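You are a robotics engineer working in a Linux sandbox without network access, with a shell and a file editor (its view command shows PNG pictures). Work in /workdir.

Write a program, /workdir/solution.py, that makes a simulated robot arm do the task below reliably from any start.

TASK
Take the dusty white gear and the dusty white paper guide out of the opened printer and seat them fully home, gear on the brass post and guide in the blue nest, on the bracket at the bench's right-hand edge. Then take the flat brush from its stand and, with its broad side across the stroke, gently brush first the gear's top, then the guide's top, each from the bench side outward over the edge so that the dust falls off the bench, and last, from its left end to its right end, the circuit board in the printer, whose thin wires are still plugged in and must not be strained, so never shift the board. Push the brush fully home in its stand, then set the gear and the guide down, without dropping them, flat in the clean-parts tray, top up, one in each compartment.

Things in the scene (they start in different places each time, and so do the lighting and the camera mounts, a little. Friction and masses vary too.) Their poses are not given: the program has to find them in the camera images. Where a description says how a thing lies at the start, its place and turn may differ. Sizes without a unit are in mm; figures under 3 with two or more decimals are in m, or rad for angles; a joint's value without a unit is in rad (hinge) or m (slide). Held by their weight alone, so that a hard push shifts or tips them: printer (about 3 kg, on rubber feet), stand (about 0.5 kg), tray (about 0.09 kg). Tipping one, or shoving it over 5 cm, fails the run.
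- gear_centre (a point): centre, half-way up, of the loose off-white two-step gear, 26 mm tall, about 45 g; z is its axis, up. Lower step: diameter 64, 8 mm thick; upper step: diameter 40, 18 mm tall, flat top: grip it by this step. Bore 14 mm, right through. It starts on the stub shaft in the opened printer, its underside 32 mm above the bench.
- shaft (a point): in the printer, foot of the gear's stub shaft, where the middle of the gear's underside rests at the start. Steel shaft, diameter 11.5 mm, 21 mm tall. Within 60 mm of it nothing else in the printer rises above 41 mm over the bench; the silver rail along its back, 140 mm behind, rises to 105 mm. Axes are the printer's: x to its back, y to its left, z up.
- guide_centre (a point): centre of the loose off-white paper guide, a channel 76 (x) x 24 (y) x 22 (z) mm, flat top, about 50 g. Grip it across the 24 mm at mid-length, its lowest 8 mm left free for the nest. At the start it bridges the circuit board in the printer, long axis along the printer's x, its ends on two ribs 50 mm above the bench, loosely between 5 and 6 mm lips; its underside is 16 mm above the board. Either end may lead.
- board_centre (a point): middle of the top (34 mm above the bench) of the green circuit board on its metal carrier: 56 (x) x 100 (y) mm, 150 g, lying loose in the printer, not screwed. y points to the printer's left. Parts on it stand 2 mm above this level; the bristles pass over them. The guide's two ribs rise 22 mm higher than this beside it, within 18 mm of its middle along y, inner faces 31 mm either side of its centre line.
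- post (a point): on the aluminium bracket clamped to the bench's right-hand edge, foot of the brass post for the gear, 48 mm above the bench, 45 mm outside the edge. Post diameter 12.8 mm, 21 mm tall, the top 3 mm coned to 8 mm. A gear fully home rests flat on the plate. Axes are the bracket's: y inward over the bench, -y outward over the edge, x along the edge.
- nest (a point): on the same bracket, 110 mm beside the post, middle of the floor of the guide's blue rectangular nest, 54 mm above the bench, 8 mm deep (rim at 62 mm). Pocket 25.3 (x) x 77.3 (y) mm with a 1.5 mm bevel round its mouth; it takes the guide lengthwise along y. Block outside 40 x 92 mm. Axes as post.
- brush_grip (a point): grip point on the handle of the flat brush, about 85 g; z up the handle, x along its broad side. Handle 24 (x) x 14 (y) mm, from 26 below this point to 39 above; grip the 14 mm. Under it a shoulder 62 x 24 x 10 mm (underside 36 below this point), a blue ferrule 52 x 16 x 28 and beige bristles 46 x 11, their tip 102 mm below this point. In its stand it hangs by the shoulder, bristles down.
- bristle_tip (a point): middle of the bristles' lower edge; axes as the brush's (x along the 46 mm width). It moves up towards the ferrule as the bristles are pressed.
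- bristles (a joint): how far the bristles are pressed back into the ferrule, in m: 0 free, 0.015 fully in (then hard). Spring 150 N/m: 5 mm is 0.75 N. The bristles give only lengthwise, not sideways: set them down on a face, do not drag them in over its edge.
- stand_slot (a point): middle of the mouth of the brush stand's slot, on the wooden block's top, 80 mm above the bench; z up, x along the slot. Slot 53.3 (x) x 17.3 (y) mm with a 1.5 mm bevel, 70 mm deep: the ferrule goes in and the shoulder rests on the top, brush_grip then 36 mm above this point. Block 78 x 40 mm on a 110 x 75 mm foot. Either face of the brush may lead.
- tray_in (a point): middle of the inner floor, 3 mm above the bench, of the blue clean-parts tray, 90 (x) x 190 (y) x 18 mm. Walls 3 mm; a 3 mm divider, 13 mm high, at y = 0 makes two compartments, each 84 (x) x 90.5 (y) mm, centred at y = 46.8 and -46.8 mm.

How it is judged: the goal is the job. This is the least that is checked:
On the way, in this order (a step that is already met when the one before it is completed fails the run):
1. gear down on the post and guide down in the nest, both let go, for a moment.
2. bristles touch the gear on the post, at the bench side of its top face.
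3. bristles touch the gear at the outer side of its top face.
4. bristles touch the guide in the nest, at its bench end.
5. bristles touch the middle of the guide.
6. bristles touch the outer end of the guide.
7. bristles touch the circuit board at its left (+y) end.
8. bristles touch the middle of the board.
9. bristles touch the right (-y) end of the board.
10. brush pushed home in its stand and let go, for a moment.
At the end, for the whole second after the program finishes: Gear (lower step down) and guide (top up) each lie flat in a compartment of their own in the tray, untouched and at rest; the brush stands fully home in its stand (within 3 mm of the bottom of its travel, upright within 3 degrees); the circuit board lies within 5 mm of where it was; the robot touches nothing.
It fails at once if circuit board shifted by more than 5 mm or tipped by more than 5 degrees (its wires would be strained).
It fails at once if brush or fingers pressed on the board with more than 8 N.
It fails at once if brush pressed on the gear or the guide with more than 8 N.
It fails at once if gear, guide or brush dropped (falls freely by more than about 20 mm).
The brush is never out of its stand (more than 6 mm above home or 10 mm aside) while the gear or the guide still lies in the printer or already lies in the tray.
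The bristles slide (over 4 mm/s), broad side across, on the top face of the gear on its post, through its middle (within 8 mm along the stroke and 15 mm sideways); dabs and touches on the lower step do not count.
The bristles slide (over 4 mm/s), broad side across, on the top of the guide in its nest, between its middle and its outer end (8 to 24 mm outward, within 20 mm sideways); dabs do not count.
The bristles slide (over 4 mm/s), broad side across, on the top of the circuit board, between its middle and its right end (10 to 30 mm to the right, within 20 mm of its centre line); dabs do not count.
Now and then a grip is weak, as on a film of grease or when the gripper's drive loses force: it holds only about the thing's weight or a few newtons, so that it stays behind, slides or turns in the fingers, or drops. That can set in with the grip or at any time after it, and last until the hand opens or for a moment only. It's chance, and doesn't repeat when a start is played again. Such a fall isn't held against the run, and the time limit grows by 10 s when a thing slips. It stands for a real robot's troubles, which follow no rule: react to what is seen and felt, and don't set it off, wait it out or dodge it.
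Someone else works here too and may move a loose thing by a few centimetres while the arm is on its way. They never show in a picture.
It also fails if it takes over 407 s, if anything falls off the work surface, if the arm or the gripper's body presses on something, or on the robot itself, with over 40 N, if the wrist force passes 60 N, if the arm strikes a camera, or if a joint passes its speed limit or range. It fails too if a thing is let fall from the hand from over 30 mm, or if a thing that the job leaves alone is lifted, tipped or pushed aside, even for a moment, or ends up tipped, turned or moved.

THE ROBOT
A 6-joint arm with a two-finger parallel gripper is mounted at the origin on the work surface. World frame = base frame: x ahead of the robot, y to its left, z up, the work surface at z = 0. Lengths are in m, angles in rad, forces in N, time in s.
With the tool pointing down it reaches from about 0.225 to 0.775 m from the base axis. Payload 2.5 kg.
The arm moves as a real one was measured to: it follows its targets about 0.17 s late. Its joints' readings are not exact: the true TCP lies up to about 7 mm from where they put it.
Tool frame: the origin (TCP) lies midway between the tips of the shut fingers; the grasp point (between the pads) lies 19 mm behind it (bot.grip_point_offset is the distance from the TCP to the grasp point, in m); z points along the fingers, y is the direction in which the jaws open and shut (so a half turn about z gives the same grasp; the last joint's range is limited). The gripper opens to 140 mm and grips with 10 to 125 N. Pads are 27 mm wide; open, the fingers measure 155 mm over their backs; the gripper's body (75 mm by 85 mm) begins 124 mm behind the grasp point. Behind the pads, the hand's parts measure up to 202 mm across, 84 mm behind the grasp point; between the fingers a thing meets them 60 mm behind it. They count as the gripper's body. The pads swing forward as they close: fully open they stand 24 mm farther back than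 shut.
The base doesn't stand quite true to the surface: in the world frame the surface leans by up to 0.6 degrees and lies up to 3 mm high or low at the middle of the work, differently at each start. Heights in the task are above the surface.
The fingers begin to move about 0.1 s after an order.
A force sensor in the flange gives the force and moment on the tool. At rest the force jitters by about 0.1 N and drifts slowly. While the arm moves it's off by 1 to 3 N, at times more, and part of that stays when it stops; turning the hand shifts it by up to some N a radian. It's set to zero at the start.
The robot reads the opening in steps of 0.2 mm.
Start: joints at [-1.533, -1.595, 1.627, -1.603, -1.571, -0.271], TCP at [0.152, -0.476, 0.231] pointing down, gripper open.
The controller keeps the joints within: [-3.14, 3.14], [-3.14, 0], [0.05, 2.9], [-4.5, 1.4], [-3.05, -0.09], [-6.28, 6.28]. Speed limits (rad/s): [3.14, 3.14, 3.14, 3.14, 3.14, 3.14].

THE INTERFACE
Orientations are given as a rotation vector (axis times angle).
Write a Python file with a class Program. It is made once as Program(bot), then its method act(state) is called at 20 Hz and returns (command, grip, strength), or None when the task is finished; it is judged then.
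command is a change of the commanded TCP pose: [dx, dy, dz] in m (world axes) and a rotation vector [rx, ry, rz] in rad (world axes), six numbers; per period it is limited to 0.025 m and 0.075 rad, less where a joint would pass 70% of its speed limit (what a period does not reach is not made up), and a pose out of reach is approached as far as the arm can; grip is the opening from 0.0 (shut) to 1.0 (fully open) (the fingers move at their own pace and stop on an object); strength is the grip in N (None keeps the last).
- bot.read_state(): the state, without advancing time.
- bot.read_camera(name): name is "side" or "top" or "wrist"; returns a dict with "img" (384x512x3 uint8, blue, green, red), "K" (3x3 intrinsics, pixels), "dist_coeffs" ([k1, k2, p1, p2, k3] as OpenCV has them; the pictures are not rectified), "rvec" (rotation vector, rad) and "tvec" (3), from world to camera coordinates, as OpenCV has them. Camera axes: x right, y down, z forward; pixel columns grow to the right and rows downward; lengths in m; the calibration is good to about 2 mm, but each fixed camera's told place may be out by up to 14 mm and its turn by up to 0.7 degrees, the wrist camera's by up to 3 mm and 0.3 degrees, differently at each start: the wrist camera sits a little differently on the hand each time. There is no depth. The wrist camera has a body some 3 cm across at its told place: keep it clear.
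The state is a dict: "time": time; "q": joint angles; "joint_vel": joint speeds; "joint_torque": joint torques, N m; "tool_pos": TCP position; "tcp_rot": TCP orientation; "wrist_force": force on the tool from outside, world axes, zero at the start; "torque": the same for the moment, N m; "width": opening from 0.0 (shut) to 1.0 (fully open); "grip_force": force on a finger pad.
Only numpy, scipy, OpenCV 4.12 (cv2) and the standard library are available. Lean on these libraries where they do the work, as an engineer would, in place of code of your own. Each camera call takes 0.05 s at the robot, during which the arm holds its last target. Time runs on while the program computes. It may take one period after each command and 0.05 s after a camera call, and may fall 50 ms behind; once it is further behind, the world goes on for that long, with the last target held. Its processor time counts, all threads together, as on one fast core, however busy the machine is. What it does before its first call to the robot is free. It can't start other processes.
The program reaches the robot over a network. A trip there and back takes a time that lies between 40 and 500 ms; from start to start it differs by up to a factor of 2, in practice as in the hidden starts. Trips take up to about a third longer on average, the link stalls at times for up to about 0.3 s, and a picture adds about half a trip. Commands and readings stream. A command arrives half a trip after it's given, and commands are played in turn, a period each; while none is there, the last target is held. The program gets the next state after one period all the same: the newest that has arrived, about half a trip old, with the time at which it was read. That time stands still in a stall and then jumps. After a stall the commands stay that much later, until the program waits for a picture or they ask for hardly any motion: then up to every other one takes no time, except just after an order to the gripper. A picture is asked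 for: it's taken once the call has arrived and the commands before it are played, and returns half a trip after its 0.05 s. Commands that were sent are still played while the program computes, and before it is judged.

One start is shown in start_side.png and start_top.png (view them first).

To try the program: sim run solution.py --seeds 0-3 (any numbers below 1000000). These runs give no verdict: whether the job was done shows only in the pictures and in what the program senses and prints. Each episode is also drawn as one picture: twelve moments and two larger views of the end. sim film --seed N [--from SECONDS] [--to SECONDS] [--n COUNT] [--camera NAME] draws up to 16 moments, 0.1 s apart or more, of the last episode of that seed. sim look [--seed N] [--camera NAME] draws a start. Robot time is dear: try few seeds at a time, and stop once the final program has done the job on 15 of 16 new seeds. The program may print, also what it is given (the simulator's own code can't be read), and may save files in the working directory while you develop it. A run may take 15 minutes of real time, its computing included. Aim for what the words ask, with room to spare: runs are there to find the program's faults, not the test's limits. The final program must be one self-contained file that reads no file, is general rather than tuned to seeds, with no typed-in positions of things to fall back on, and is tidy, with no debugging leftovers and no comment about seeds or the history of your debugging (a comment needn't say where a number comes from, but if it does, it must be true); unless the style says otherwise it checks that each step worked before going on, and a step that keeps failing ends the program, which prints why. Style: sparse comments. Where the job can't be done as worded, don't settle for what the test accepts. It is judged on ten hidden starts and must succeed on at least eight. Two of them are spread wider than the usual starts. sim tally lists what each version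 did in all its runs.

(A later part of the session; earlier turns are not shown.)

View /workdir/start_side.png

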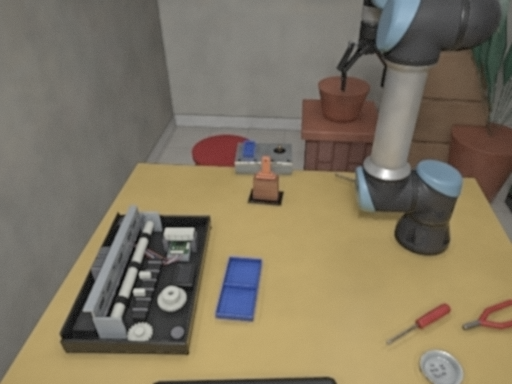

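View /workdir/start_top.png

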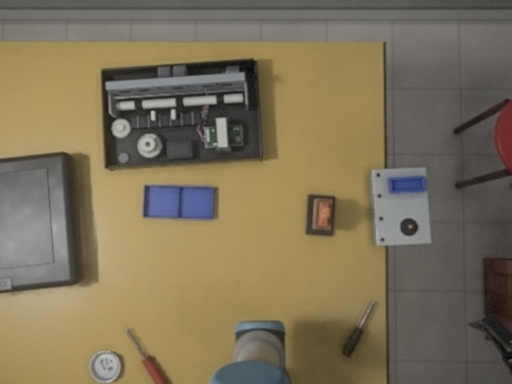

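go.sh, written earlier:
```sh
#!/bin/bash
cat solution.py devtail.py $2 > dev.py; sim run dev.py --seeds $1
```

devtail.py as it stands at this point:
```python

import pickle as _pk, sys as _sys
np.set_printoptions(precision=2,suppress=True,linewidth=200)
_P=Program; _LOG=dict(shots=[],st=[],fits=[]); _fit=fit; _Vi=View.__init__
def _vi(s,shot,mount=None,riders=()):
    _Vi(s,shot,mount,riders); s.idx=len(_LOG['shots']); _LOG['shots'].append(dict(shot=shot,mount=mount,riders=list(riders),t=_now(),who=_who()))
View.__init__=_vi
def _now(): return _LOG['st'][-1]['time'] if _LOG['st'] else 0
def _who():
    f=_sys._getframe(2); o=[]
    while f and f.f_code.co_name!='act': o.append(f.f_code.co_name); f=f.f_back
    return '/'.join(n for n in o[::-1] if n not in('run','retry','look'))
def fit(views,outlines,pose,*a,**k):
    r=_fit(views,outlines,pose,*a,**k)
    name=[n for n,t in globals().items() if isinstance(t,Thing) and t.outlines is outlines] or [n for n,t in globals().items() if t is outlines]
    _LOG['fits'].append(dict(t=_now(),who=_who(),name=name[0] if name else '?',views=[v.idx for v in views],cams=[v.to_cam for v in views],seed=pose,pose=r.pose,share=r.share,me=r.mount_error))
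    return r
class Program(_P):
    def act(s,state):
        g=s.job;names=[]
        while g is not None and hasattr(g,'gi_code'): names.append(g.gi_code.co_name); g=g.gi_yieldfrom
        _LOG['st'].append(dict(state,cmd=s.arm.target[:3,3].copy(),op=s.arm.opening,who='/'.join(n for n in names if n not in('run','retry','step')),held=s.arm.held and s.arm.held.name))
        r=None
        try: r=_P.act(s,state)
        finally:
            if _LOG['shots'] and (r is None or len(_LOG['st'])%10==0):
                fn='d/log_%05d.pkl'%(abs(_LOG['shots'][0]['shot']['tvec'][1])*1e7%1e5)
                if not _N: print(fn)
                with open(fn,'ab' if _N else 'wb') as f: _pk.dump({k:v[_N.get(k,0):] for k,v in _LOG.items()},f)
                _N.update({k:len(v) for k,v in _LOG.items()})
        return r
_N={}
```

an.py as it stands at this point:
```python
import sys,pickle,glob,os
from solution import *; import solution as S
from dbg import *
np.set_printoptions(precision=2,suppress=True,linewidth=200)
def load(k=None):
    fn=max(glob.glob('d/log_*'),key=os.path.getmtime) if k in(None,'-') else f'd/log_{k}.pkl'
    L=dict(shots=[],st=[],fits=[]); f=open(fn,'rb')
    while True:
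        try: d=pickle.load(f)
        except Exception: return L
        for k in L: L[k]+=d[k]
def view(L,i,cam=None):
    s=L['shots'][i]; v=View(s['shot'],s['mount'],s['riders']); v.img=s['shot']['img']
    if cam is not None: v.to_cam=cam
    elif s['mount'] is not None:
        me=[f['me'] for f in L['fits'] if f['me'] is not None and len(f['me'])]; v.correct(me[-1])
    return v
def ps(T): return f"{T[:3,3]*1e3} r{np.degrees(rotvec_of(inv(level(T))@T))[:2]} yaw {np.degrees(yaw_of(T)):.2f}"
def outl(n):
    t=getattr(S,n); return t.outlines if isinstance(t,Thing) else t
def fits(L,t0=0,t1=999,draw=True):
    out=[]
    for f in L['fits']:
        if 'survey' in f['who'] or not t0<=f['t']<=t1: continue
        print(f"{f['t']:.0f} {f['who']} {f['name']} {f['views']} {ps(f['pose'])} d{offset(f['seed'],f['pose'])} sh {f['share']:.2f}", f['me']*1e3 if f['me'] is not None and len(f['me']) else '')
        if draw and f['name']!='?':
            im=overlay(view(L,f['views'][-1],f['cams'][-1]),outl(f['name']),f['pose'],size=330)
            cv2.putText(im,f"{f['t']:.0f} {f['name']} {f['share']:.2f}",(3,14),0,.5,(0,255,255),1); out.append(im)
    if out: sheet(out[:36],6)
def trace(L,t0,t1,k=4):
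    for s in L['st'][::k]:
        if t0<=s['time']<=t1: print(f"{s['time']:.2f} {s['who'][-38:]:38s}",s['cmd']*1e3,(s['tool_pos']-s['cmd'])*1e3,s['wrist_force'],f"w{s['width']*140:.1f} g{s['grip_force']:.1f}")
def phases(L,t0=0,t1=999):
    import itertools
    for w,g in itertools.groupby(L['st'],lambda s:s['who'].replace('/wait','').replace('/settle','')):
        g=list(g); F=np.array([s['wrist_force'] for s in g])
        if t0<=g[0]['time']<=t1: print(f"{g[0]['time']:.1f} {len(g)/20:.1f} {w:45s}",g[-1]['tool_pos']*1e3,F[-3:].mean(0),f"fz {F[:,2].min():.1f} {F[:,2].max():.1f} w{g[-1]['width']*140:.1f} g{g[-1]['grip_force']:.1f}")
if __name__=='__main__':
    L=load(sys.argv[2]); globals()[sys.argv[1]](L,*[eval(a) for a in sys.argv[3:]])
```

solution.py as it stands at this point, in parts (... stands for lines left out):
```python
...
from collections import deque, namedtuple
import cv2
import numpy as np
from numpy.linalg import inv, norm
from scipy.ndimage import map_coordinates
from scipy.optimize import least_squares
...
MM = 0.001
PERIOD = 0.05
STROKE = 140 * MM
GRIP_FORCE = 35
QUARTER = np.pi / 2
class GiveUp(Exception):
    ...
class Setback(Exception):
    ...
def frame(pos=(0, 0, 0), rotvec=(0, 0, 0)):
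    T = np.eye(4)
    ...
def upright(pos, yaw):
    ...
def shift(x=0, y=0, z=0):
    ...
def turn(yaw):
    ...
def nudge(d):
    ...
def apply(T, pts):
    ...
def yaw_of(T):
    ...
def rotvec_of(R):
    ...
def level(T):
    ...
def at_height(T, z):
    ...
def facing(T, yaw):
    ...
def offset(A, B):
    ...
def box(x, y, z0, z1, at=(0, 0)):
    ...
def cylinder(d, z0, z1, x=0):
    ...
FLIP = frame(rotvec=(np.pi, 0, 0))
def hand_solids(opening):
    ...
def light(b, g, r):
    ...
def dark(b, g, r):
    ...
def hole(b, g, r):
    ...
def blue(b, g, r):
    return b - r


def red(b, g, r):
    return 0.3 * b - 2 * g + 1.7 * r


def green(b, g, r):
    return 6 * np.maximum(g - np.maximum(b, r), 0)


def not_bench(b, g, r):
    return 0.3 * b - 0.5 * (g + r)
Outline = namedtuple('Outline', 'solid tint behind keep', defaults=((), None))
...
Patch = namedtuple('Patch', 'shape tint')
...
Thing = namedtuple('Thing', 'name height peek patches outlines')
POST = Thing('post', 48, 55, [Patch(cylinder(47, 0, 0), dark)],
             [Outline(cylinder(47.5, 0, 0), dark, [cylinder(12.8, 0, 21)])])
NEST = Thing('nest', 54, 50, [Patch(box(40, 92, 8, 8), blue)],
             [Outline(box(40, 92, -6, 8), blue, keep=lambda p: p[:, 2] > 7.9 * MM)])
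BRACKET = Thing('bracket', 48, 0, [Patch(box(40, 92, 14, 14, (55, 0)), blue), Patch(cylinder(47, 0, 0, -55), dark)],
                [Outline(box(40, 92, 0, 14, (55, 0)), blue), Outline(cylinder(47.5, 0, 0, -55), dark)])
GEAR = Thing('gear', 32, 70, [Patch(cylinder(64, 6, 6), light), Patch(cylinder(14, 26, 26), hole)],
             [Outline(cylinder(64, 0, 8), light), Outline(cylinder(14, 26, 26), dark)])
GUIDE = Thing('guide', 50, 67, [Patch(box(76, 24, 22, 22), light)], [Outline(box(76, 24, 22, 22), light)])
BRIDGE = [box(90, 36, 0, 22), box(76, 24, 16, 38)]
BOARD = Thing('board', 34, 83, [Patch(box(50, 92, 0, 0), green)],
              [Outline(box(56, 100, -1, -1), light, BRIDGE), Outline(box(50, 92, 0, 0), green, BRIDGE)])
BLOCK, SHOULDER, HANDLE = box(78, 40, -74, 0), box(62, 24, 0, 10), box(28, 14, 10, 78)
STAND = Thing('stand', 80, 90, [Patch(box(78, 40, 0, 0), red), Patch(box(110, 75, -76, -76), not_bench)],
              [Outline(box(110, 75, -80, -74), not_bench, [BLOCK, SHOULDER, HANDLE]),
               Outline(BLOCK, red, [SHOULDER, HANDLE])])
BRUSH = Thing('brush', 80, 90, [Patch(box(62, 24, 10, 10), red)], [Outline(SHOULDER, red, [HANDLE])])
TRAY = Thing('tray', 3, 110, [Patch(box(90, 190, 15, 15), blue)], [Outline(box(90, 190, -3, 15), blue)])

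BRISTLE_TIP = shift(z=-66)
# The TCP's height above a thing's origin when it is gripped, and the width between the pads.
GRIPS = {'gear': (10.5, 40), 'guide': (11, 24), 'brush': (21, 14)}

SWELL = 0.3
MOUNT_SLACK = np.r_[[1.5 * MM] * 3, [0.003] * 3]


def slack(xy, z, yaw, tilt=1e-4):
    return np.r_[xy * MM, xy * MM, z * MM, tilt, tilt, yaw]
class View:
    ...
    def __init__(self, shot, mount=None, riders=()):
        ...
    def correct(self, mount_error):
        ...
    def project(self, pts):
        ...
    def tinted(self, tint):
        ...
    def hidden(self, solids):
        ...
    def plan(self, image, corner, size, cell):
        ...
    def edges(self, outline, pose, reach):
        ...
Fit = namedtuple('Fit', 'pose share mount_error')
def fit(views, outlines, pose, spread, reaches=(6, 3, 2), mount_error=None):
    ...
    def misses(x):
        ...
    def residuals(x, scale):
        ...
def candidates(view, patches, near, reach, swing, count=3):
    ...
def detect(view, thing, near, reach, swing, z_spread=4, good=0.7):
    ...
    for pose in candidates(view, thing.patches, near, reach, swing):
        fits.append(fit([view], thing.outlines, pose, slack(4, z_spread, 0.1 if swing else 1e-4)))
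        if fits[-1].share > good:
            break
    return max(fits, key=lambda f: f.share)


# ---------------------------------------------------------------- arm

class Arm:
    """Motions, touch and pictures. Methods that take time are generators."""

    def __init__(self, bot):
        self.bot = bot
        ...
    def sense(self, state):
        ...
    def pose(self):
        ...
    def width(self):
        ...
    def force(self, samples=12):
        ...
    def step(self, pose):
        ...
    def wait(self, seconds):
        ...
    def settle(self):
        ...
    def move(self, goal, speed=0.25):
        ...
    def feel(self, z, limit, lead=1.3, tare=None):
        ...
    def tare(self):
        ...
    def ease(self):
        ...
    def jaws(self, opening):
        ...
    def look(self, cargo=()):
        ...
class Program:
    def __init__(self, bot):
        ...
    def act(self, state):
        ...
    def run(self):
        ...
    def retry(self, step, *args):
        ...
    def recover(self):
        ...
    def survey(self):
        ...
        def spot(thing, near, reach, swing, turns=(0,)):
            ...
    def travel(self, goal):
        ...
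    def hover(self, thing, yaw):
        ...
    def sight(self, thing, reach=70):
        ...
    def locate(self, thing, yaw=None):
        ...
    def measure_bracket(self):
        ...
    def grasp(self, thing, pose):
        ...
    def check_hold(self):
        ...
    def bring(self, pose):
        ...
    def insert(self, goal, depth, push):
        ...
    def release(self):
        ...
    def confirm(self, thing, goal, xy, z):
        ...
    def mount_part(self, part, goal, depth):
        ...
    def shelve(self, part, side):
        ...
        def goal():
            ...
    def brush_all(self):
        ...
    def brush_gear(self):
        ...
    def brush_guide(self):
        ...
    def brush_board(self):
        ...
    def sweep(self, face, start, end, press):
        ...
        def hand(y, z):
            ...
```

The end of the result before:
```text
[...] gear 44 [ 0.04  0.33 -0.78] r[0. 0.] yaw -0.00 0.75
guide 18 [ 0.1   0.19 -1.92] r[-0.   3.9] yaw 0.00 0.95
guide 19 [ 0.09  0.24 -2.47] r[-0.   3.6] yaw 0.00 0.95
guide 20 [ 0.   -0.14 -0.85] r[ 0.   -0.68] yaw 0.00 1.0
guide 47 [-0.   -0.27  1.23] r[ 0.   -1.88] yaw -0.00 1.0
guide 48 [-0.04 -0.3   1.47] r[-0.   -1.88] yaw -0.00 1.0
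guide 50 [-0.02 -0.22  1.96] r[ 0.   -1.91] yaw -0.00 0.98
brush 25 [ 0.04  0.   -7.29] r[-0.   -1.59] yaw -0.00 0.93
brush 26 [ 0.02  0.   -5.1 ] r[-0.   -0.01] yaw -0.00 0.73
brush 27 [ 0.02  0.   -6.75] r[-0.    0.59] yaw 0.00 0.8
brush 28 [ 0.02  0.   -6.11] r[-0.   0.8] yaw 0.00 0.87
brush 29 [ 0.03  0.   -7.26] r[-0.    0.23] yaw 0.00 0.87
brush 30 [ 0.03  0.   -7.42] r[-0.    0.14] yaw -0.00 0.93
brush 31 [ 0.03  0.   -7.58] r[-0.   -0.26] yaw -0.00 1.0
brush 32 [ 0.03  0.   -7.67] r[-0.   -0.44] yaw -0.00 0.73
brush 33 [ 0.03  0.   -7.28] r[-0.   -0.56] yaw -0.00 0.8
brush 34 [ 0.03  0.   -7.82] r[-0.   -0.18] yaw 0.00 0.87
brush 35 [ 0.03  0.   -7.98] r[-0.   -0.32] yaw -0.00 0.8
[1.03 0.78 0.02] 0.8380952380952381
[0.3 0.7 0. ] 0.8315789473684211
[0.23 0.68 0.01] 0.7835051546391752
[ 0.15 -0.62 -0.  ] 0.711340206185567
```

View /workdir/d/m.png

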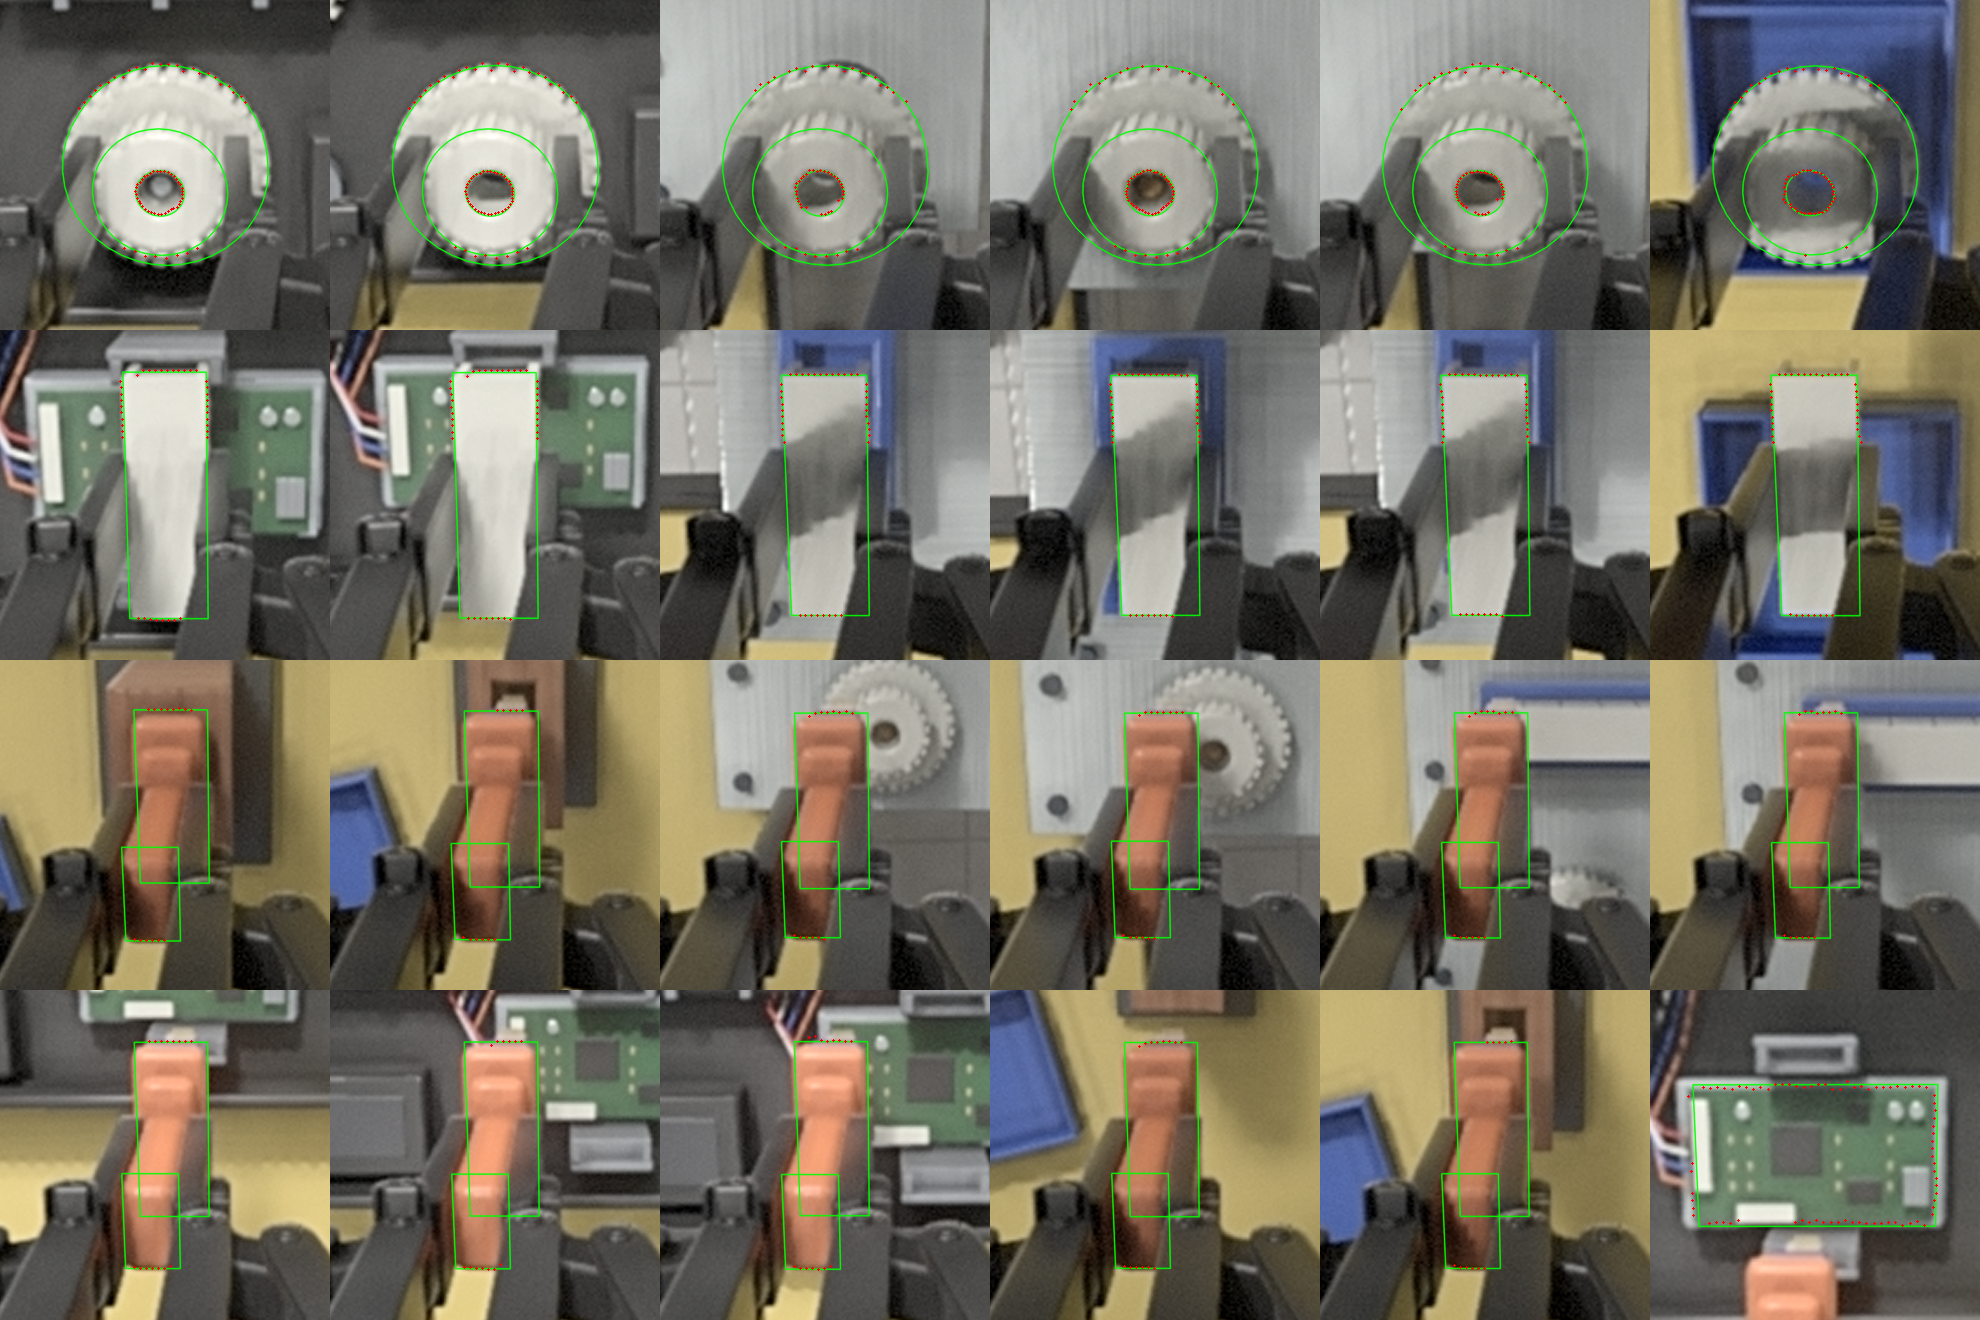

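```bash
cd /workdir; python3 - <<'E'
s=open('solution.py').read()
s=s.replace('''def green(b, g, r):''','''def orange(b, g, r):
    return 300 * (r - g) / (r + g + 20)


def green(b, g, r):''')
s=s.replace('''# The TCP's height above a thing's origin when it is gripped, and the width between the pads.
GRIPS = {'gear': (10.5, 40), 'guide': (11, 24), 'brush': (21, 14)}
''','''
# `height` is the TCP's above the thing's origin, `top` the thing's; `outlines` show between the fingers.
Grip = namedtuple('Grip', 'height top width outlines')
GRIPS = {
    'gear': Grip(10.5, 26, 40, [Outline(cylinder(64, 0, 8), light, keep=lambda p: p[:, 0] > 18 * MM),
                                Outline(cylinder(14, 26, 26), dark)]),
    'guide': Grip(11, 22, 24, [
        Outline(box(76, 24, 22, 22), light, keep=lambda p: p[:, 0] > 28 * MM),
        Outline(box(76, 24, 22, 22), light, keep=lambda p: (p[:, 0] < -37.9 * MM) & (p[:, 1] > -4 * MM))]),
    'brush': Grip(21, 75, 14, [
        Outline(box(60, 24, 5, 5), orange, keep=lambda p: (p[:, 0] > 29.9 * MM) & (abs(p[:, 1]) < 6 * MM)),
        Outline(box(24, 14, 71, 71), orange, keep=lambda p: p[:, 0] < -11.9 * MM)]),
}
''')
s=s.replace("TRAY = Thing('tray', 3, 110","TRAY = Thing('tray', 3, 130")
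a=s.index("# ---------------------------------------------------------------- arm")
s=s[:a]+'''def whiteness(img):
    return 3.0 * img.min(2) - 2.0 * img.max(2)


# ---------------------------------------------------------------- arm

class Arm:
    """Motions, touch and pictures. Methods that take time are generators."""

    def __init__(self, bot):
        self.bot = bot
        self.state = bot.read_state()
        self.forces = deque([self.state['wrist_force']], maxlen=10)
        self.squeezes = deque([0.0], maxlen=3)
        self.home = self.target = self.pose
        self.opening = STROKE
        self.held_width = None
        shot = bot.read_camera('wrist')
        self.mount = inv(frame(shot['tvec'], shot['rvec']) @ self.pose)
        self.mount_error = np.zeros(6)

    def sense(self, state):
        if state['time'] > self.state['time']:
            self.forces.append(state['wrist_force'])
            self.squeezes.append(state['grip_force'])
        self.state = state

    @property
    def pose(self):
        return frame(self.state['tool_pos'], self.state['tcp_rot']) @ FLIP

    @property
    def width(self):
        return self.state['width'] * STROKE

    @property
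    def weak(self):
        return max(self.squeezes) < 0.6 * GRIP_FORCE

    def force(self, samples):
        return np.mean(list(self.forces)[-samples:], axis=0)

    def step(self, pose):
        if self.held_width and self.width < self.held_width - 6 * MM:
            self.held_width = None
            raise Setback('a thing slipped out of the fingers')
        command = np.r_[pose[:3, 3] - self.target[:3, 3], rotvec_of(pose @ inv(self.target))]
        self.target = pose
        yield command

    def wait(self, seconds):
        for _ in range(round(seconds / PERIOD)):
            yield from self.step(self.target)

    def settle(self):
        """Wait until the readings show the arm at its target; False if something holds it off."""
        for _ in range(40):
            if norm(offset(self.target, self.pose)) < 0.3 and abs(self.state['joint_vel']).max() < 0.015:
                return True
            yield from self.wait(PERIOD)
        return False

    def move(self, goal, speed=0.25):
        start = self.target
        way, swing = goal[:3, 3] - start[:3, 3], rotvec_of(goal @ inv(start))
        if norm(way) < 1e-5 and norm(swing) < 1e-4:
            return
        seconds = max(1.5 * norm(way) / speed, 1.5 * norm(swing) / 1.3, np.sqrt(6 * norm(way) / 0.8), 0.2)
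        for u in np.linspace(0, 1, int(seconds / PERIOD) + 2)[1:]:
            s = u * u * (3 - 2 * u)
            pose = frame(rotvec=s * swing) @ start
            pose[:3, 3] = start[:3, 3] + s * way
            yield from self.step(pose)

    def tare(self, seconds=0.25):
        """The force reading with the arm at rest."""
        yield from self.settle()
        yield from self.wait(seconds)
        return self.force(round(seconds / PERIOD))

    def feel(self, z, limit, lead=1.3, tare=None):
        """Go down to height z, giving way sideways; True if something stopped the hand first.

        The target never runs more than `lead` mm ahead of the readings, which bounds the force whatever the delay.
        """
        if tare is None:
            tare = yield from self.tare()
        heights = deque(maxlen=40)
        while True:
            force = self.force(2) - tare
            now, goal = self.state['tool_pos'][2], self.target[2, 3]
            heights.append(now)
            if force[2] > limit or (len(heights) == 40 and heights[0] - now < 0.2 * MM):
                return True
            if now < z + 0.3 * MM:
                return False
            down = np.clip(min(goal - z, lead * MM - (now - goal)), 0, 0.2 * lead * MM)
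            aside = np.sign(force[:2]) * np.clip(abs(force[:2]) - 1.5, 0, 8) * 0.005
            yield from self.step(shift(*aside, -down / MM) @ self.target)

    def ease(self):
        """Take the push out of the arm."""
        yield from self.move(at_height(self.target, max(self.target[2, 3], self.state['tool_pos'][2] - 0.1 * MM)))

    def jaws(self, opening):
        self.opening = opening
        widths = deque(maxlen=5)
        start, seen = self.width, self.state['time']
        for _ in range(60):
            yield from self.wait(PERIOD)
            if self.state['time'] > seen:
                seen = self.state['time']
                widths.append(self.width)
            stalled = len(widths) == 5 and np.ptp(widths) < 0.3 * MM and abs(self.width - start) > 2 * MM
            if stalled or abs(self.width - opening) < 1 * MM:
                return

    def look(self, pause=0.45):
        yield from self.wait(pause)
        shot = self.bot.read_camera('wrist')
        self.sense(self.bot.read_state())
        return View(shot, self.mount, hand_solids(self.width)).correct(self.mount_error)


# ---------------------------------------------------------------- job

class Program:
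    def __init__(self, bot):
        self.bot = bot
        self.arm = Arm(bot)
        self.where = {}
        self.astray = set()
        self.held = self.in_hand = self.grip_bias = None
        self.doubt = 0
        self.strokes = [self.brush_gear, self.brush_guide, self.brush_board]
        self.job = self.run()

    def act(self, state):
        self.arm.sense(state)
        try:
            return next(self.job), self.arm.opening / STROKE, GRIP_FORCE
        except StopIteration:
            return None
        except GiveUp as reason:
            print('Stopped:', reason)
            return None

    def run(self):
        yield from self.retry(self.survey)
        yield from self.retry(self.measure_bracket)
        yield from self.retry(self.mount_part, GEAR, self.where['post'], 21)
        yield from self.retry(self.mount_part, GUIDE, self.where['nest'] @ turn(-QUARTER), 8)
        yield from self.retry(self.brush_all)
        yield from self.retry(self.locate, TRAY)
        yield from self.retry(self.shelve, GEAR, 1)
        yield from self.retry(self.shelve, GUIDE, -1)
        yield from self.arm.settle()
        print('Done.')

    def retry(self, step, *args):
        for attempt in range(5):
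            try:
                if attempt:
                    yield from self.recover()
                return (yield from step(*args))
            except Setback as reason:
                print(f"{self.arm.state['time']:.0f} s, {step.__name__}: {reason}")
        raise GiveUp(f'{step.__name__} keeps failing')

    def recover(self):
        """Get the hand empty and clear."""
        arm = self.arm
        if arm.held_width:
            yield from (self.stow_brush() if self.held is BRUSH else self.park())
            return
        if self.held:
            self.astray.add(self.held.name)
            self.held = None
        yield from arm.jaws(max(arm.opening, arm.width + 16 * MM))
        yield from arm.move(at_height(arm.target, max(arm.target[2, 3], 0.17)), 0.15)

    # Finding things

    def survey(self):
        """Rough poses from the top camera."""
        yield from self.arm.wait(PERIOD)
        self.first_shot = self.bot.read_camera('top')
        view = View(self.first_shot)
        eye = inv(view.to_cam)
        self.middle = middle = upright(eye[:3, 3] - eye[:3, 2] * eye[2, 3] / eye[2, 2], 0)

        def spot(thing, near, reach, swing, turns=(0,)):
            near = at_height(near, thing.height * MM)
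            found = max((detect(view, thing, near @ turn(t), reach, swing, 0.1) for t in turns), key=lambda f: f.share)
            if found.share < 0.45:
                raise Setback(f'the top camera does not show the {thing.name}')
            self.where[thing.name] = found.pose
            return found.pose

        view.screens.append(apply(spot(TRAY, middle, 380, 0.5), TRAY.outlines[0].solid))
        bracket = spot(BRACKET, middle @ shift(y=-300), 260, 0.11, (0, np.pi))
        self.where['post'] = facing(bracket @ shift(x=-55), 0)
        self.where['nest'] = facing(bracket @ shift(x=55, z=6), 0)
        spot(STAND, middle, 380, 0.9)
        board = spot(BOARD, middle, 380, 0.4)
        spot(GUIDE, board, 12, 0.2)
        spot(GEAR, board, 260, 0)
        self.first_seen = dict(self.where)

    def bench_height(self):
        return self.where['post'][2, 3] - POST.height * MM

    def travel(self, goal):
        """Move the hand to `goal` by a level path that clears everything on the way."""
        arm = self.arm
        a, b, stand = arm.target[:2, 3], goal[:2, 3], self.where['stand'][:2, 3]
        z = max(arm.target[2, 3], goal[2, 3])
        if norm(b - a) > 60 * MM:
            near_stand = norm(np.linspace(a, b, 50) - stand, axis=1).min() < 160 * MM
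            hang = self.doubt * MM - self.in_hand[2, 3] if self.held else 0
            z = max(z, hang + MM * (105 + 66 if self.held is BRUSH else 175 if near_stand else 100))
        yield from arm.move(at_height(arm.target, z))
        yield from arm.move(at_height(goal, z), 0.35)
        yield from arm.move(goal)

    def hover(self, thing, yaw):
        """Where the hand looks at a thing from, with the camera in line with it."""
        return upright(self.where[thing.name][:3, 3], yaw) @ shift(y=-self.arm.mount[1, 3] / MM, z=thing.peek)

    def sight(self, thing, reach=70):
        """Look at a thing from where the hand is and update its place and turn."""
        view = yield from self.arm.look()
        known = level(self.where[thing.name])
        found = detect(view, thing, known, reach, 0 if thing in (GEAR, POST) else 0.4)
        if found.share < (0.5 if thing is BOARD else 0.65):
            raise Setback(f'cannot see the {thing.name}')
        self.where[thing.name] = at_height(found.pose, known[2, 3])
        return view, found.pose

    def locate(self, thing, yaw=None):
        """Measure a thing's pose from two views a quarter turn apart, ending over it turned to `yaw`."""
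        arm = self.arm
        yaw = yaw_of(self.where[thing.name]) if yaw is None else yaw
        aside = turn(-QUARTER if yaw > -0.8 else QUARTER)
        arm.opening = STROKE
        yield from self.travel(self.hover(thing, yaw) @ aside)
        first, pose = yield from self.sight(thing)
        if norm(offset(arm.target, self.hover(thing, yaw))) > 22:
            yield from arm.move(self.hover(thing, yaw) @ aside)
            first, pose = yield from self.sight(thing)
        yield from arm.move(arm.target @ inv(aside))
        views = first, (yield from arm.look())
        found = fit(views, thing.outlines, pose,
                    slack(5, 10, 1e-4 if thing is GEAR else 0.05, 0.01 if thing is STAND else 1e-4), (10, 5, 3, 2))
        if found.share < 0.6 or abs(found.pose[2, 3] - self.where[thing.name][2, 3]) > 18 * MM:
            raise Setback(f'two views of the {thing.name} disagree')
        self.where[thing.name] = found.pose
        return views

    def lies_at(self, view, thing, goal, xy, z):
        """Whether the view shows a thing within `xy` and `z` mm of `goal`."""
        found = fit([view], thing.outlines, goal, slack(xy / 6, 4, 1e-4 if thing is GEAR else 0.03))
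        miss = offset(goal, found.pose)
        return found.share > 0.5 and norm(miss[:2]) < xy and abs(miss[2]) < z

    def confirm(self, thing, xy=2.5, z=4):
        """Check from above that a thing lies where it was left."""
        self.arm.opening = STROKE
        yield from self.travel(self.hover(thing, yaw_of(self.where[thing.name])))
        if not self.lies_at((yield from self.arm.look()), thing, self.where[thing.name], xy, z):
            self.astray.add(thing.name)
            raise Setback(f'the {thing.name} is not where it should be')

    def top_plan(self, image, z):
        """A top camera image on a level grid over the work, and the grid's pose; a cell is 2 mm."""
        corner = at_height(self.middle @ shift(-500, -500), z)
        return np.nan_to_num(View(self.first_shot).plan(np.float32(image), corner[:3, 3], 500, 2 * MM)), corner

    def shot_from_home(self):
        """A top picture with the arm out of the way, as it was in the first."""
        self.arm.opening = STROKE
        yield from self.travel(self.arm.home)
        yield from self.arm.wait(0.4)
        return self.bot.read_camera('top')['img']

    def search(self, part):
        """Find a part that got away: what is white and new in the top camera, then close up with the wrist camera."""
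        arm = self.arm
        now, before = (cv2.blur(img, (3, 3)) for img in ((yield from self.shot_from_home()), self.first_shot['img']))
        top = View(self.first_shot)
        other = GUIDE if part is GEAR else GEAR
        new = cv2.dilate(cv2.absdiff(now, before).max(2), np.ones((3, 3))) > 18
        new |= top.hidden([apply(self.first_seen[part.name], part.outlines[0].solid)]) > 0
        new &= top.hidden([apply(self.where[other.name], other.outlines[0].solid * [1.3, 1.3, 1])]) == 0
        plan, corner = self.top_plan(new & (whiteness(now) > 70), 40 * MM)
        mask = cv2.morphologyEx(np.uint8(plan > 0.5), cv2.MORPH_OPEN, np.ones((5, 5)))
        blobs = cv2.findContours(mask, cv2.RETR_EXTERNAL, cv2.CHAIN_APPROX_SIMPLE)[0]
        if not blobs:
            raise Setback(f'the {part.name} is nowhere to be seen')
        (u, v), (a, b), angle = cv2.minAreaRect(max(blobs, key=cv2.contourArea))
        yaw = 0 if part is GEAR else np.radians(angle if a > b else angle + 90)
        near = facing(corner @ shift(2 * u, 2 * v) @ turn(yaw), -0.6)

        aside = turn(-QUARTER if yaw_of(near) > -0.6 else QUARTER)
        yield from self.travel(at_height(near, 0.16) @ aside)
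        first = yield from arm.look()
        yield from arm.move(at_height(near, 0.16))
        views = first, (yield from arm.look())
        swing = 0 if part is GEAR else 0.3
        guesses = (detect(views[1], part, at_height(near, self.bench_height() + z * MM), 35, swing, 8).pose
                   for z in (0, 20, 40, 60))
        found = max((fit(views, part.outlines, pose, slack(5, 15, swing + 1e-4, 0.15), (12, 6, 3, 2))
                     for pose in guesses), key=lambda f: f.share)
        if found.share < 0.55:
            raise Setback(f'cannot make out how the {part.name} lies')
        self.where[part.name] = self.easiest(part, found.pose)
        self.astray.discard(part.name)

    def easiest(self, part, pose):
        """The pose to grip a stray part by: tilted only about the jaws' axis, and the jaws clear of the stand."""
        axis = pose[:3, 2]
        lean = np.arccos(axis[2])
        yaw = yaw_of(pose)
        if part is GEAR:
            to_stand = self.where['stand'][:2, 3] - pose[:2, 3]
            heading = axis[:2] if lean > 0.08 else to_stand if norm(to_stand) < 0.15 else (1, 0)
            yaw = np.arctan2(heading[1], heading[0])
        flat = facing(upright(pose[:3, 3], yaw), -0.6)
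        pitch = np.arctan2(axis @ flat[:3, 0], axis[2])
        return flat @ frame(rotvec=(0, pitch if abs(pitch) > 0.06 else 0, 0))

    def free_spot(self):
        """A bare place on the bench, as near to the hand as may be."""
        b, g, r = cv2.split(cv2.blur(self.bot.read_camera('top')['img'], (3, 3)).astype(float))
        bare = (g > 1.2 * b) & (r < 1.35 * g)
        plan, corner = self.top_plan(bare, 0)
        room = 2 * cv2.distanceTransform(np.uint8(plan > 0.5), cv2.DIST_L2, 3)
        places = corner[:2, 3] + 2 * MM * np.argwhere(room.T > 65)
        reach = norm(places, axis=1)
        places = places[(reach > 0.33) & (reach < 0.7) & (norm(places - self.where['stand'][:2, 3], axis=1) > 0.15)]
        if not len(places):
            raise GiveUp('no room on the bench to set a part down')
        x, y = places[norm(places - self.arm.target[:2, 3], axis=1).argmin()]
        return upright((x, y, self.bench_height()), yaw_of(self.arm.target))

    def measure_bracket(self):
        """Find the post and the nest. Turning about the post and touching its plate calibrates the wrist camera."""
        arm = self.arm
        yaw = yaw_of(self.where['nest'])
        arm.opening = STROKE
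        yield from self.travel(self.hover(POST, yaw - QUARTER))
        yield from self.sight(POST, 30)
        views = []
        for angle in (-2.2, -0.7, 0.8):
            yield from arm.move(upright(self.where['post'][:3, 3], yaw + angle) @ shift(z=POST.peek))
            views.append((yield from arm.look()))
        post = fit(views, POST.outlines, self.where['post'], slack(5, 10, 1e-4, 0.005), (12, 6, 3, 2), np.zeros(6)).pose

        spot = level(post) @ shift(y=35)
        arm.opening = 0
        yield from arm.move(spot @ shift(z=40))
        yield from arm.jaws(0)
        yield from arm.move(spot @ shift(z=6), 0.08)
        if not (yield from arm.feel(spot[2, 3] - 12 * MM, 2.5, 1.0)):
            raise Setback('did not feel the bracket')
        post = at_height(level(post), arm.state['tool_pos'][2] + 0.1 * MM)
        yield from arm.move(spot @ shift(z=45))
        found = fit(views, POST.outlines, post, slack(5, 0.05, 1e-4, 0.005), (6, 3, 2), np.zeros(6))
        if found.share < 0.7:
            raise Setback('cannot make out the post')
        self.where['post'], arm.mount_error = level(found.pose), found.mount_error
        self.where['nest'] = at_height(self.where['nest'], post[2, 3] + 6 * MM)
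        yield from self.locate(NEST, yaw - QUARTER)
        self.where['post'] = upright(self.where['post'][:3, 3], yaw_of(self.where['nest']))

    # Handling things

    def grasp(self, thing):
        """Grip a thing that the hand hovers over, and lift it clear."""
        arm, grip = self.arm, GRIPS[thing.name]
        goal = self.where[thing.name] @ shift(z=grip.height)
        opening = arm.opening = (grip.width + 20) * MM
        yield from arm.move(at_height(goal, arm.target[2, 3]))
        yield from arm.jaws(opening)
        yield from arm.move(shift(z=min(grip.top - grip.height + 2, 8 if thing is BRUSH else 99)) @ goal, 0.1)
        self.astray.add(thing.name)
        if (yield from arm.feel(goal[2, 3], 4, 2.5)):
            raise Setback(f'the fingers met something on the way to the {thing.name}')
        for _ in range(3):
            yield from arm.jaws(0)
            if not -7 < arm.width / MM - grip.width < 3:
                raise Setback(f'missed the {thing.name}')
            view = yield from arm.look(0.1)
            if not arm.weak:
                break
            print(f'weak grip on the {thing.name}: gripping again')
            yield from arm.jaws(opening)
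        else:
            raise Setback('the gripper has lost its force')
        self.astray.discard(thing.name)
        self.held, self.in_hand, self.doubt, arm.held_width = thing, shift(z=-grip.height), 0, arm.width
        seen = self.fit_held(view, self.in_hand, 1e-4)
        bias = seen.pose[2, 3] + grip.height * MM
        self.grip_bias = bias if seen.share > 0.6 and abs(bias) < 5 * MM else 0
        yield from arm.move(shift(z=80 if thing is BRUSH else 28) @ arm.target, 0.06)
        yield from self.gauge()

    def fit_held(self, view, in_hand, pitch_spread):
        """Fit the held thing, free to slide along the fingers and to turn about the jaws' axis."""
        view.screens = []
        outlines = [o._replace(solid=apply(in_hand, o.solid), keep=o.keep and (
            lambda p, keep=o.keep: keep(apply(inv(in_hand), p)))) for o in GRIPS[self.held.name].outlines]
        found = fit([view], outlines, view.hand, [0.2 * MM, 0.5 * MM, 10 * MM, 1e-4, pitch_spread, 1e-4],
                    (20, 8, 4, 2) if self.held is BRUSH else (8, 4, 2))
        return found._replace(pose=inv(view.hand) @ found.pose @ in_hand)

    def gauge(self):
        """See how the thing sits in the fingers. `doubt` is how far (mm) it may hang lower than believed."""
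        view = yield from self.arm.look(0.35)
        expected = shift(z=self.grip_bias / MM) @ self.in_hand
        seen = self.fit_held(view, expected, 1e-4)
        if seen.share < 0.7:
            turned = max((self.fit_held(view, shift(z=z) @ expected, 0.2) for z in (0, -8)), key=lambda f: f.share)
            if turned.share > max(0.7, seen.share + 0.25):
                seen = turned
        moved = norm(offset(expected, seen.pose)) > 2 or norm(rotvec_of(inv(expected) @ seen.pose)) > 0.07
        if seen.share > 0.5 and moved:
            self.in_hand = shift(z=-self.grip_bias / MM) @ seen.pose
            print(f'the {self.held.name} has moved in the fingers')
        self.doubt = 12 if seen.share < 0.5 or self.arm.weak else 4 if moved else min(self.doubt, 4)

    def bring(self, pose):
        """The hand's pose that puts the held thing at `pose`."""
        return pose @ inv(self.in_hand)

    def enter(self, goal, mouth, inside, limit):
        """Work the held thing down from `mouth` to `inside` mm above `goal`; returns the force reading when free."""
        arm = self.arm
        home = self.bring(goal)
        above = home[2, 3] + (mouth + 3 + self.doubt) * MM
        for dx, dy in ((0, 0), (2.5, 0), (-2.5, 0), (0, 2.5), (0, -2.5)):
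            yield from arm.move(at_height(home @ shift(dx, dy), above), 0.06)
            tare = yield from arm.tare()
            stopped = yield from arm.feel(home[2, 3] + inside * MM, limit, 1.6, tare)
            if not stopped or arm.pose[2, 3] < home[2, 3] + (mouth - 4) * MM:
                return tare
            yield from arm.move(at_height(arm.target, above), 0.06)
        raise Setback(f'the {self.held.name} does not go in')

    def insert(self, goal, depth):
        """Lower the held thing through `depth` mm of a close fit, push it home at `goal` and let go."""
        arm, thing = self.arm, self.held
        tare = yield from self.enter(goal, depth, max(depth - 5, 3), 7)
        home = self.bring(goal)[2, 3]
        yield from arm.feel(home + (2.5 + self.doubt) * MM, 7, 2.5, tare)
        yield from arm.feel(home - 3.5 * MM, 7, tare=tare)
        self.where[thing.name] = goal
        yield from self.release()
        yield from self.confirm(thing, *((3.5, 7) if thing is BRUSH else ()))

    def set_down(self, goal, margin):
        """Lower the held part until it is felt to stand, within `margin` mm of `goal`, and let go."""
        arm, part = self.arm, self.held
        yield from arm.move(shift(z=margin + self.doubt) @ self.bring(goal), 0.06)
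        yield from arm.feel(self.bring(goal)[2, 3] - (margin + 2) * MM, 3)
        self.where[part.name] = level(arm.pose @ self.in_hand)
        yield from self.release()

    def release(self):
        arm, thing = self.arm, self.held
        yield from arm.ease()
        self.held = arm.held_width = None
        yield from arm.jaws((GRIPS[thing.name].width + 16) * MM)
        yield from arm.move(at_height(arm.target, self.where[thing.name][2, 3] + thing.peek * MM), 0.12)

    def park(self):
        """Set the held part down on the bench, to take it again afresh."""
        part = self.held
        yield from self.travel(self.bring(self.free_spot() @ shift(z=40)))
        yield from self.set_down(at_height(level(self.arm.target @ self.in_hand), self.bench_height()), 10)
        self.astray.add(part.name)

    def mount_part(self, part, goal, depth):
        """Take a part out of the printer and seat it on the bracket."""
        if part.name in self.astray:
            yield from self.search(part)
            if norm(offset(goal, self.where[part.name])) < 2:
                self.where[part.name] = goal
                return
        else:
            views = yield from self.locate(part)
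            if part is GUIDE:
                board = self.where['guide'] @ shift(z=-16)
                self.where['board'] = fit(views, BOARD.outlines, board, slack(4, 0.1, 0.05)).pose
        yield from self.grasp(part)
        yield from self.travel(self.bring(goal @ shift(z=depth + 25)))
        yield from self.gauge()
        yield from self.insert(goal, depth)

    def compartment(self, side):
        return level(self.where['tray']) @ shift(y=side * 46.8) @ turn(-QUARTER)

    def in_tray(self, part, side):
        pose = self.where[part.name]
        miss = offset(self.compartment(side), pose)
        return norm(miss[:2]) < 13 and abs(miss[2]) < 4 and pose[2, 2] > 0.997

    def shelve(self, part, side):
        """Take a part off the bracket and set it down in its compartment."""
        arm = self.arm
        if part.name in self.astray:
            yield from self.search(part)
            if self.in_tray(part, side):
                return
        else:
            yield from self.confirm(part)
        yield from self.grasp(part)
        yield from self.travel(self.bring(self.compartment(0) @ shift(x=-95, z=150)))
        yield from self.sight(TRAY)
        yield from arm.move(self.bring(self.compartment(side) @ shift(z=150)))
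        yield from arm.move(self.bring(self.compartment(side) @ shift(z=35)))
        yield from self.gauge()
        yield from self.set_down(self.compartment(side), 5)
        yield from self.confirm(part, 4, 5)
        if not self.in_tray(part, side):
            self.astray.add(part.name)
            raise Setback(f'the {part.name} does not lie flat in its compartment')

    # Brushing

    def brush_all(self):
        views = yield from self.locate(STAND)
        self.where['brush'] = level(self.where['stand'])
        if not self.lies_at(views[1], BRUSH, self.where['brush'], 3.5, 7):
            raise Setback('the brush is not in its stand')
        if not self.strokes and 'brush' in self.astray:
            return
        yield from self.grasp(BRUSH)
        while self.strokes:
            yield from self.strokes[0]()
            self.strokes.pop(0)
        yield from self.stow_brush()

    def stow_brush(self):
        arm = self.arm
        slot = self.where['brush']
        yield from arm.move(shift(z=30 * (arm.target[2, 3] < 0.165)) @ arm.target, 0.08)
        yield from self.travel(self.bring(slot @ shift(x=-65, z=90)))
        yield from self.sight(STAND)
        if norm(offset(slot, self.where['stand'])) > 2:
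            slot = self.where['brush'] = level(self.where['stand'])
        yield from arm.move(self.bring(slot @ shift(z=90)))
        yield from self.gauge()
        yield from self.enter(slot, 66, 60, 0.9 + 2)
        yield from self.insert(slot, 28)

    def brush_gear(self):
        yield from self.sweep(self.where['post'] @ shift(z=26), 16, -28, 6)

    def brush_guide(self):
        yield from self.sweep(self.where['nest'] @ shift(z=22), 32, -46, 6)

    def brush_board(self):
        yield from self.travel(self.bring(self.where['board'] @ shift(x=-55, z=55) @ inv(BRISTLE_TIP)))
        yield from self.sight(BOARD)
        yield from self.sweep(level(self.where['board']), 44, -45, 4.5)

    def check_brush(self):
        yield from self.gauge()
        slid = abs(self.in_hand[2, 3] / MM + GRIPS['brush'].height)
        if self.doubt > 4 or slid > 10 or self.in_hand[2, 2] < 0.998:
            raise Setback('the brush is not held firmly')

    def sweep(self, face, start, end, press):
        """One stroke along the y axis of a face, the bristles pressed in by `press` mm."""
        arm = self.arm

        def hand(y, z):
            return self.bring(face @ shift(y=y, z=z) @ inv(BRISTLE_TIP))

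        yield from self.travel(hand(start, 30))
        yield from self.check_brush()
        yield from arm.move(hand(start, 4 + self.doubt), 0.05)
        free = yield from arm.tare(0.5)
        for _ in range(3):
            yield from arm.move(hand(start, -press), 0.015)
            force = ((yield from arm.tare(0.5)) - free)[2]
            if 0.25 < force < 1.9:
                break
            press += 3 if force < 1 else -4
        else:
            raise Setback('the bristles do not bear as they should')
        before = self.in_hand
        yield from arm.move(hand(end, -press), 0.04)
        yield from arm.move(hand(end, 30), 0.08)
        yield from self.gauge()
        if self.in_hand[2, 3] - before[2, 3] > 3 * MM:
            raise Setback('the brush gave way during the stroke')
'''
s=s.replace("0.9 + 2","3")
open('solution.py','w').write(s)
s=open('devtail.py').read()
s=s.replace("s.arm.held and s.arm.held.name","s.held and s.held.name")
s=s.replace("pose=r.pose,","pose=r.pose,solids=[o.solid for o in outlines],")
open('devtail.py','w').write(s)
s=open('an.py').read()
s=s.replace("""        if draw and f['name']!='?':
            im=overlay(view(L,f['views'][-1],f['cams'][-1]),outl(f['name'])""","""        if draw and (draw=='all' or f['name']!='?'):
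            im=overlay(view(L,f['views'][-1],f['cams'][-1]),outl(f['name']) if f['name']!='?' else [Outline(x,light,keep=lambda p:p[:,0]>9) for x in f['solids']]""")
open('an.py','w').write(s)
E
./go.sh 2-5
```

```text
seed 2: ran (286.54 s, 3.92 s of it while the program computed)
  peaks (forces smoothed over 0.04 s; joint_speed as a share of its limit): {'wrist_N': 15.33, 'joint_speed': 0.56}; upsets: ['tray was moved 19 mm at 35.1 s']
  printed:
    d/log_37983.pkl
    the guide has moved in the fingers
    93 s, mount_part: the guide does not go in
    the guide has moved in the fingers
    141 s, mount_part: the guide does not go in
    the guide has moved in the fingers
    189 s, mount_part: the guide does not go in
    the guide has moved in the fingers
    237 s, mount_part: the guide does not go in
    the guide has moved in the fingers
    285 s, mount_part: the guide does not go in
    Stopped: mount_part keeps failing
seed 3: ran (276.78 s, 3.96 s of it while the program computed)
  peaks (forces smoothed over 0.04 s; joint_speed as a share of its limit): {'wrist_N': 21.58, 'joint_speed': 0.59}; upsets: ['tray was moved 25 mm at 6.2 s']
  printed:
    d/log_40028.pkl
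    the guide has moved in the fingers
    92 s, mount_part: the guide does not go in
    the guide has moved in the fingers
    138 s, mount_part: the guide does not go in
    the guide has moved in the fingers
    184 s, mount_part: the guide does not go in
    the guide has moved in the fingers
    230 s, mount_part: the guide does not go in
    the guide has moved in the fingers
    275 s, mount_part: the guide does not go in
    Stopped: mount_part keeps failing
seed 4: ran (275.79 s, 3.95 s of it while the program computed)
  peaks (forces smoothed over 0.04 s; joint_speed as a share of its limit): {'wrist_N': 19.51, 'joint_speed': 0.53}
  printed:
    d/log_29526.pkl
    weak grip on the gear: gripping again
    the guide has moved in the fingers
    98 s, mount_part: the guide does not go in
    the guide has moved in the fingers
    140 s, mount_part: the guide does not go in
    the guide has moved in the fingers
    186 s, mount_part: the guide does not go in
    the guide has moved in the fingers
    232 s, mount_part: the guide does not go in
    the guide has moved in the fingers
    274 s, mount_part: the guide does not go in
    Stopped: mount_part keeps failing
seed 5: ran (267.75 s, 3.94 s of it while the program computed)
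  peaks (forces smoothed over 0.04 s; joint_speed as a share of its limit): {'wrist_N': 29.92, 'joint_speed': 0.58}
  printed:
    d/log_27762.pkl
    111 s, brush_all: a thing slipped out of the fingers
    the brush has moved in the fingers
    132 s, brush_all: the brush is not held firmly
    the brush has moved in the fingers
    176 s, brush_all: the brush is not held firmly
    211 s, brush_all: the brush does not go in
    the brush has moved in the fingers
    the brush has moved in the fingers
    266 s, brush_all: the brush is not held firmly
    Stopped: brush_all keeps failing
seed 2 drawn, picture: /workdir/pics/film_10_2.png
seed 3 drawn, picture: /workdir/pics/film_10_3.png
seed 4 drawn, picture: /workdir/pics/film_10_4.png
seed 5 drawn, picture: /workdir/pics/film_10_5.png
4 run
```

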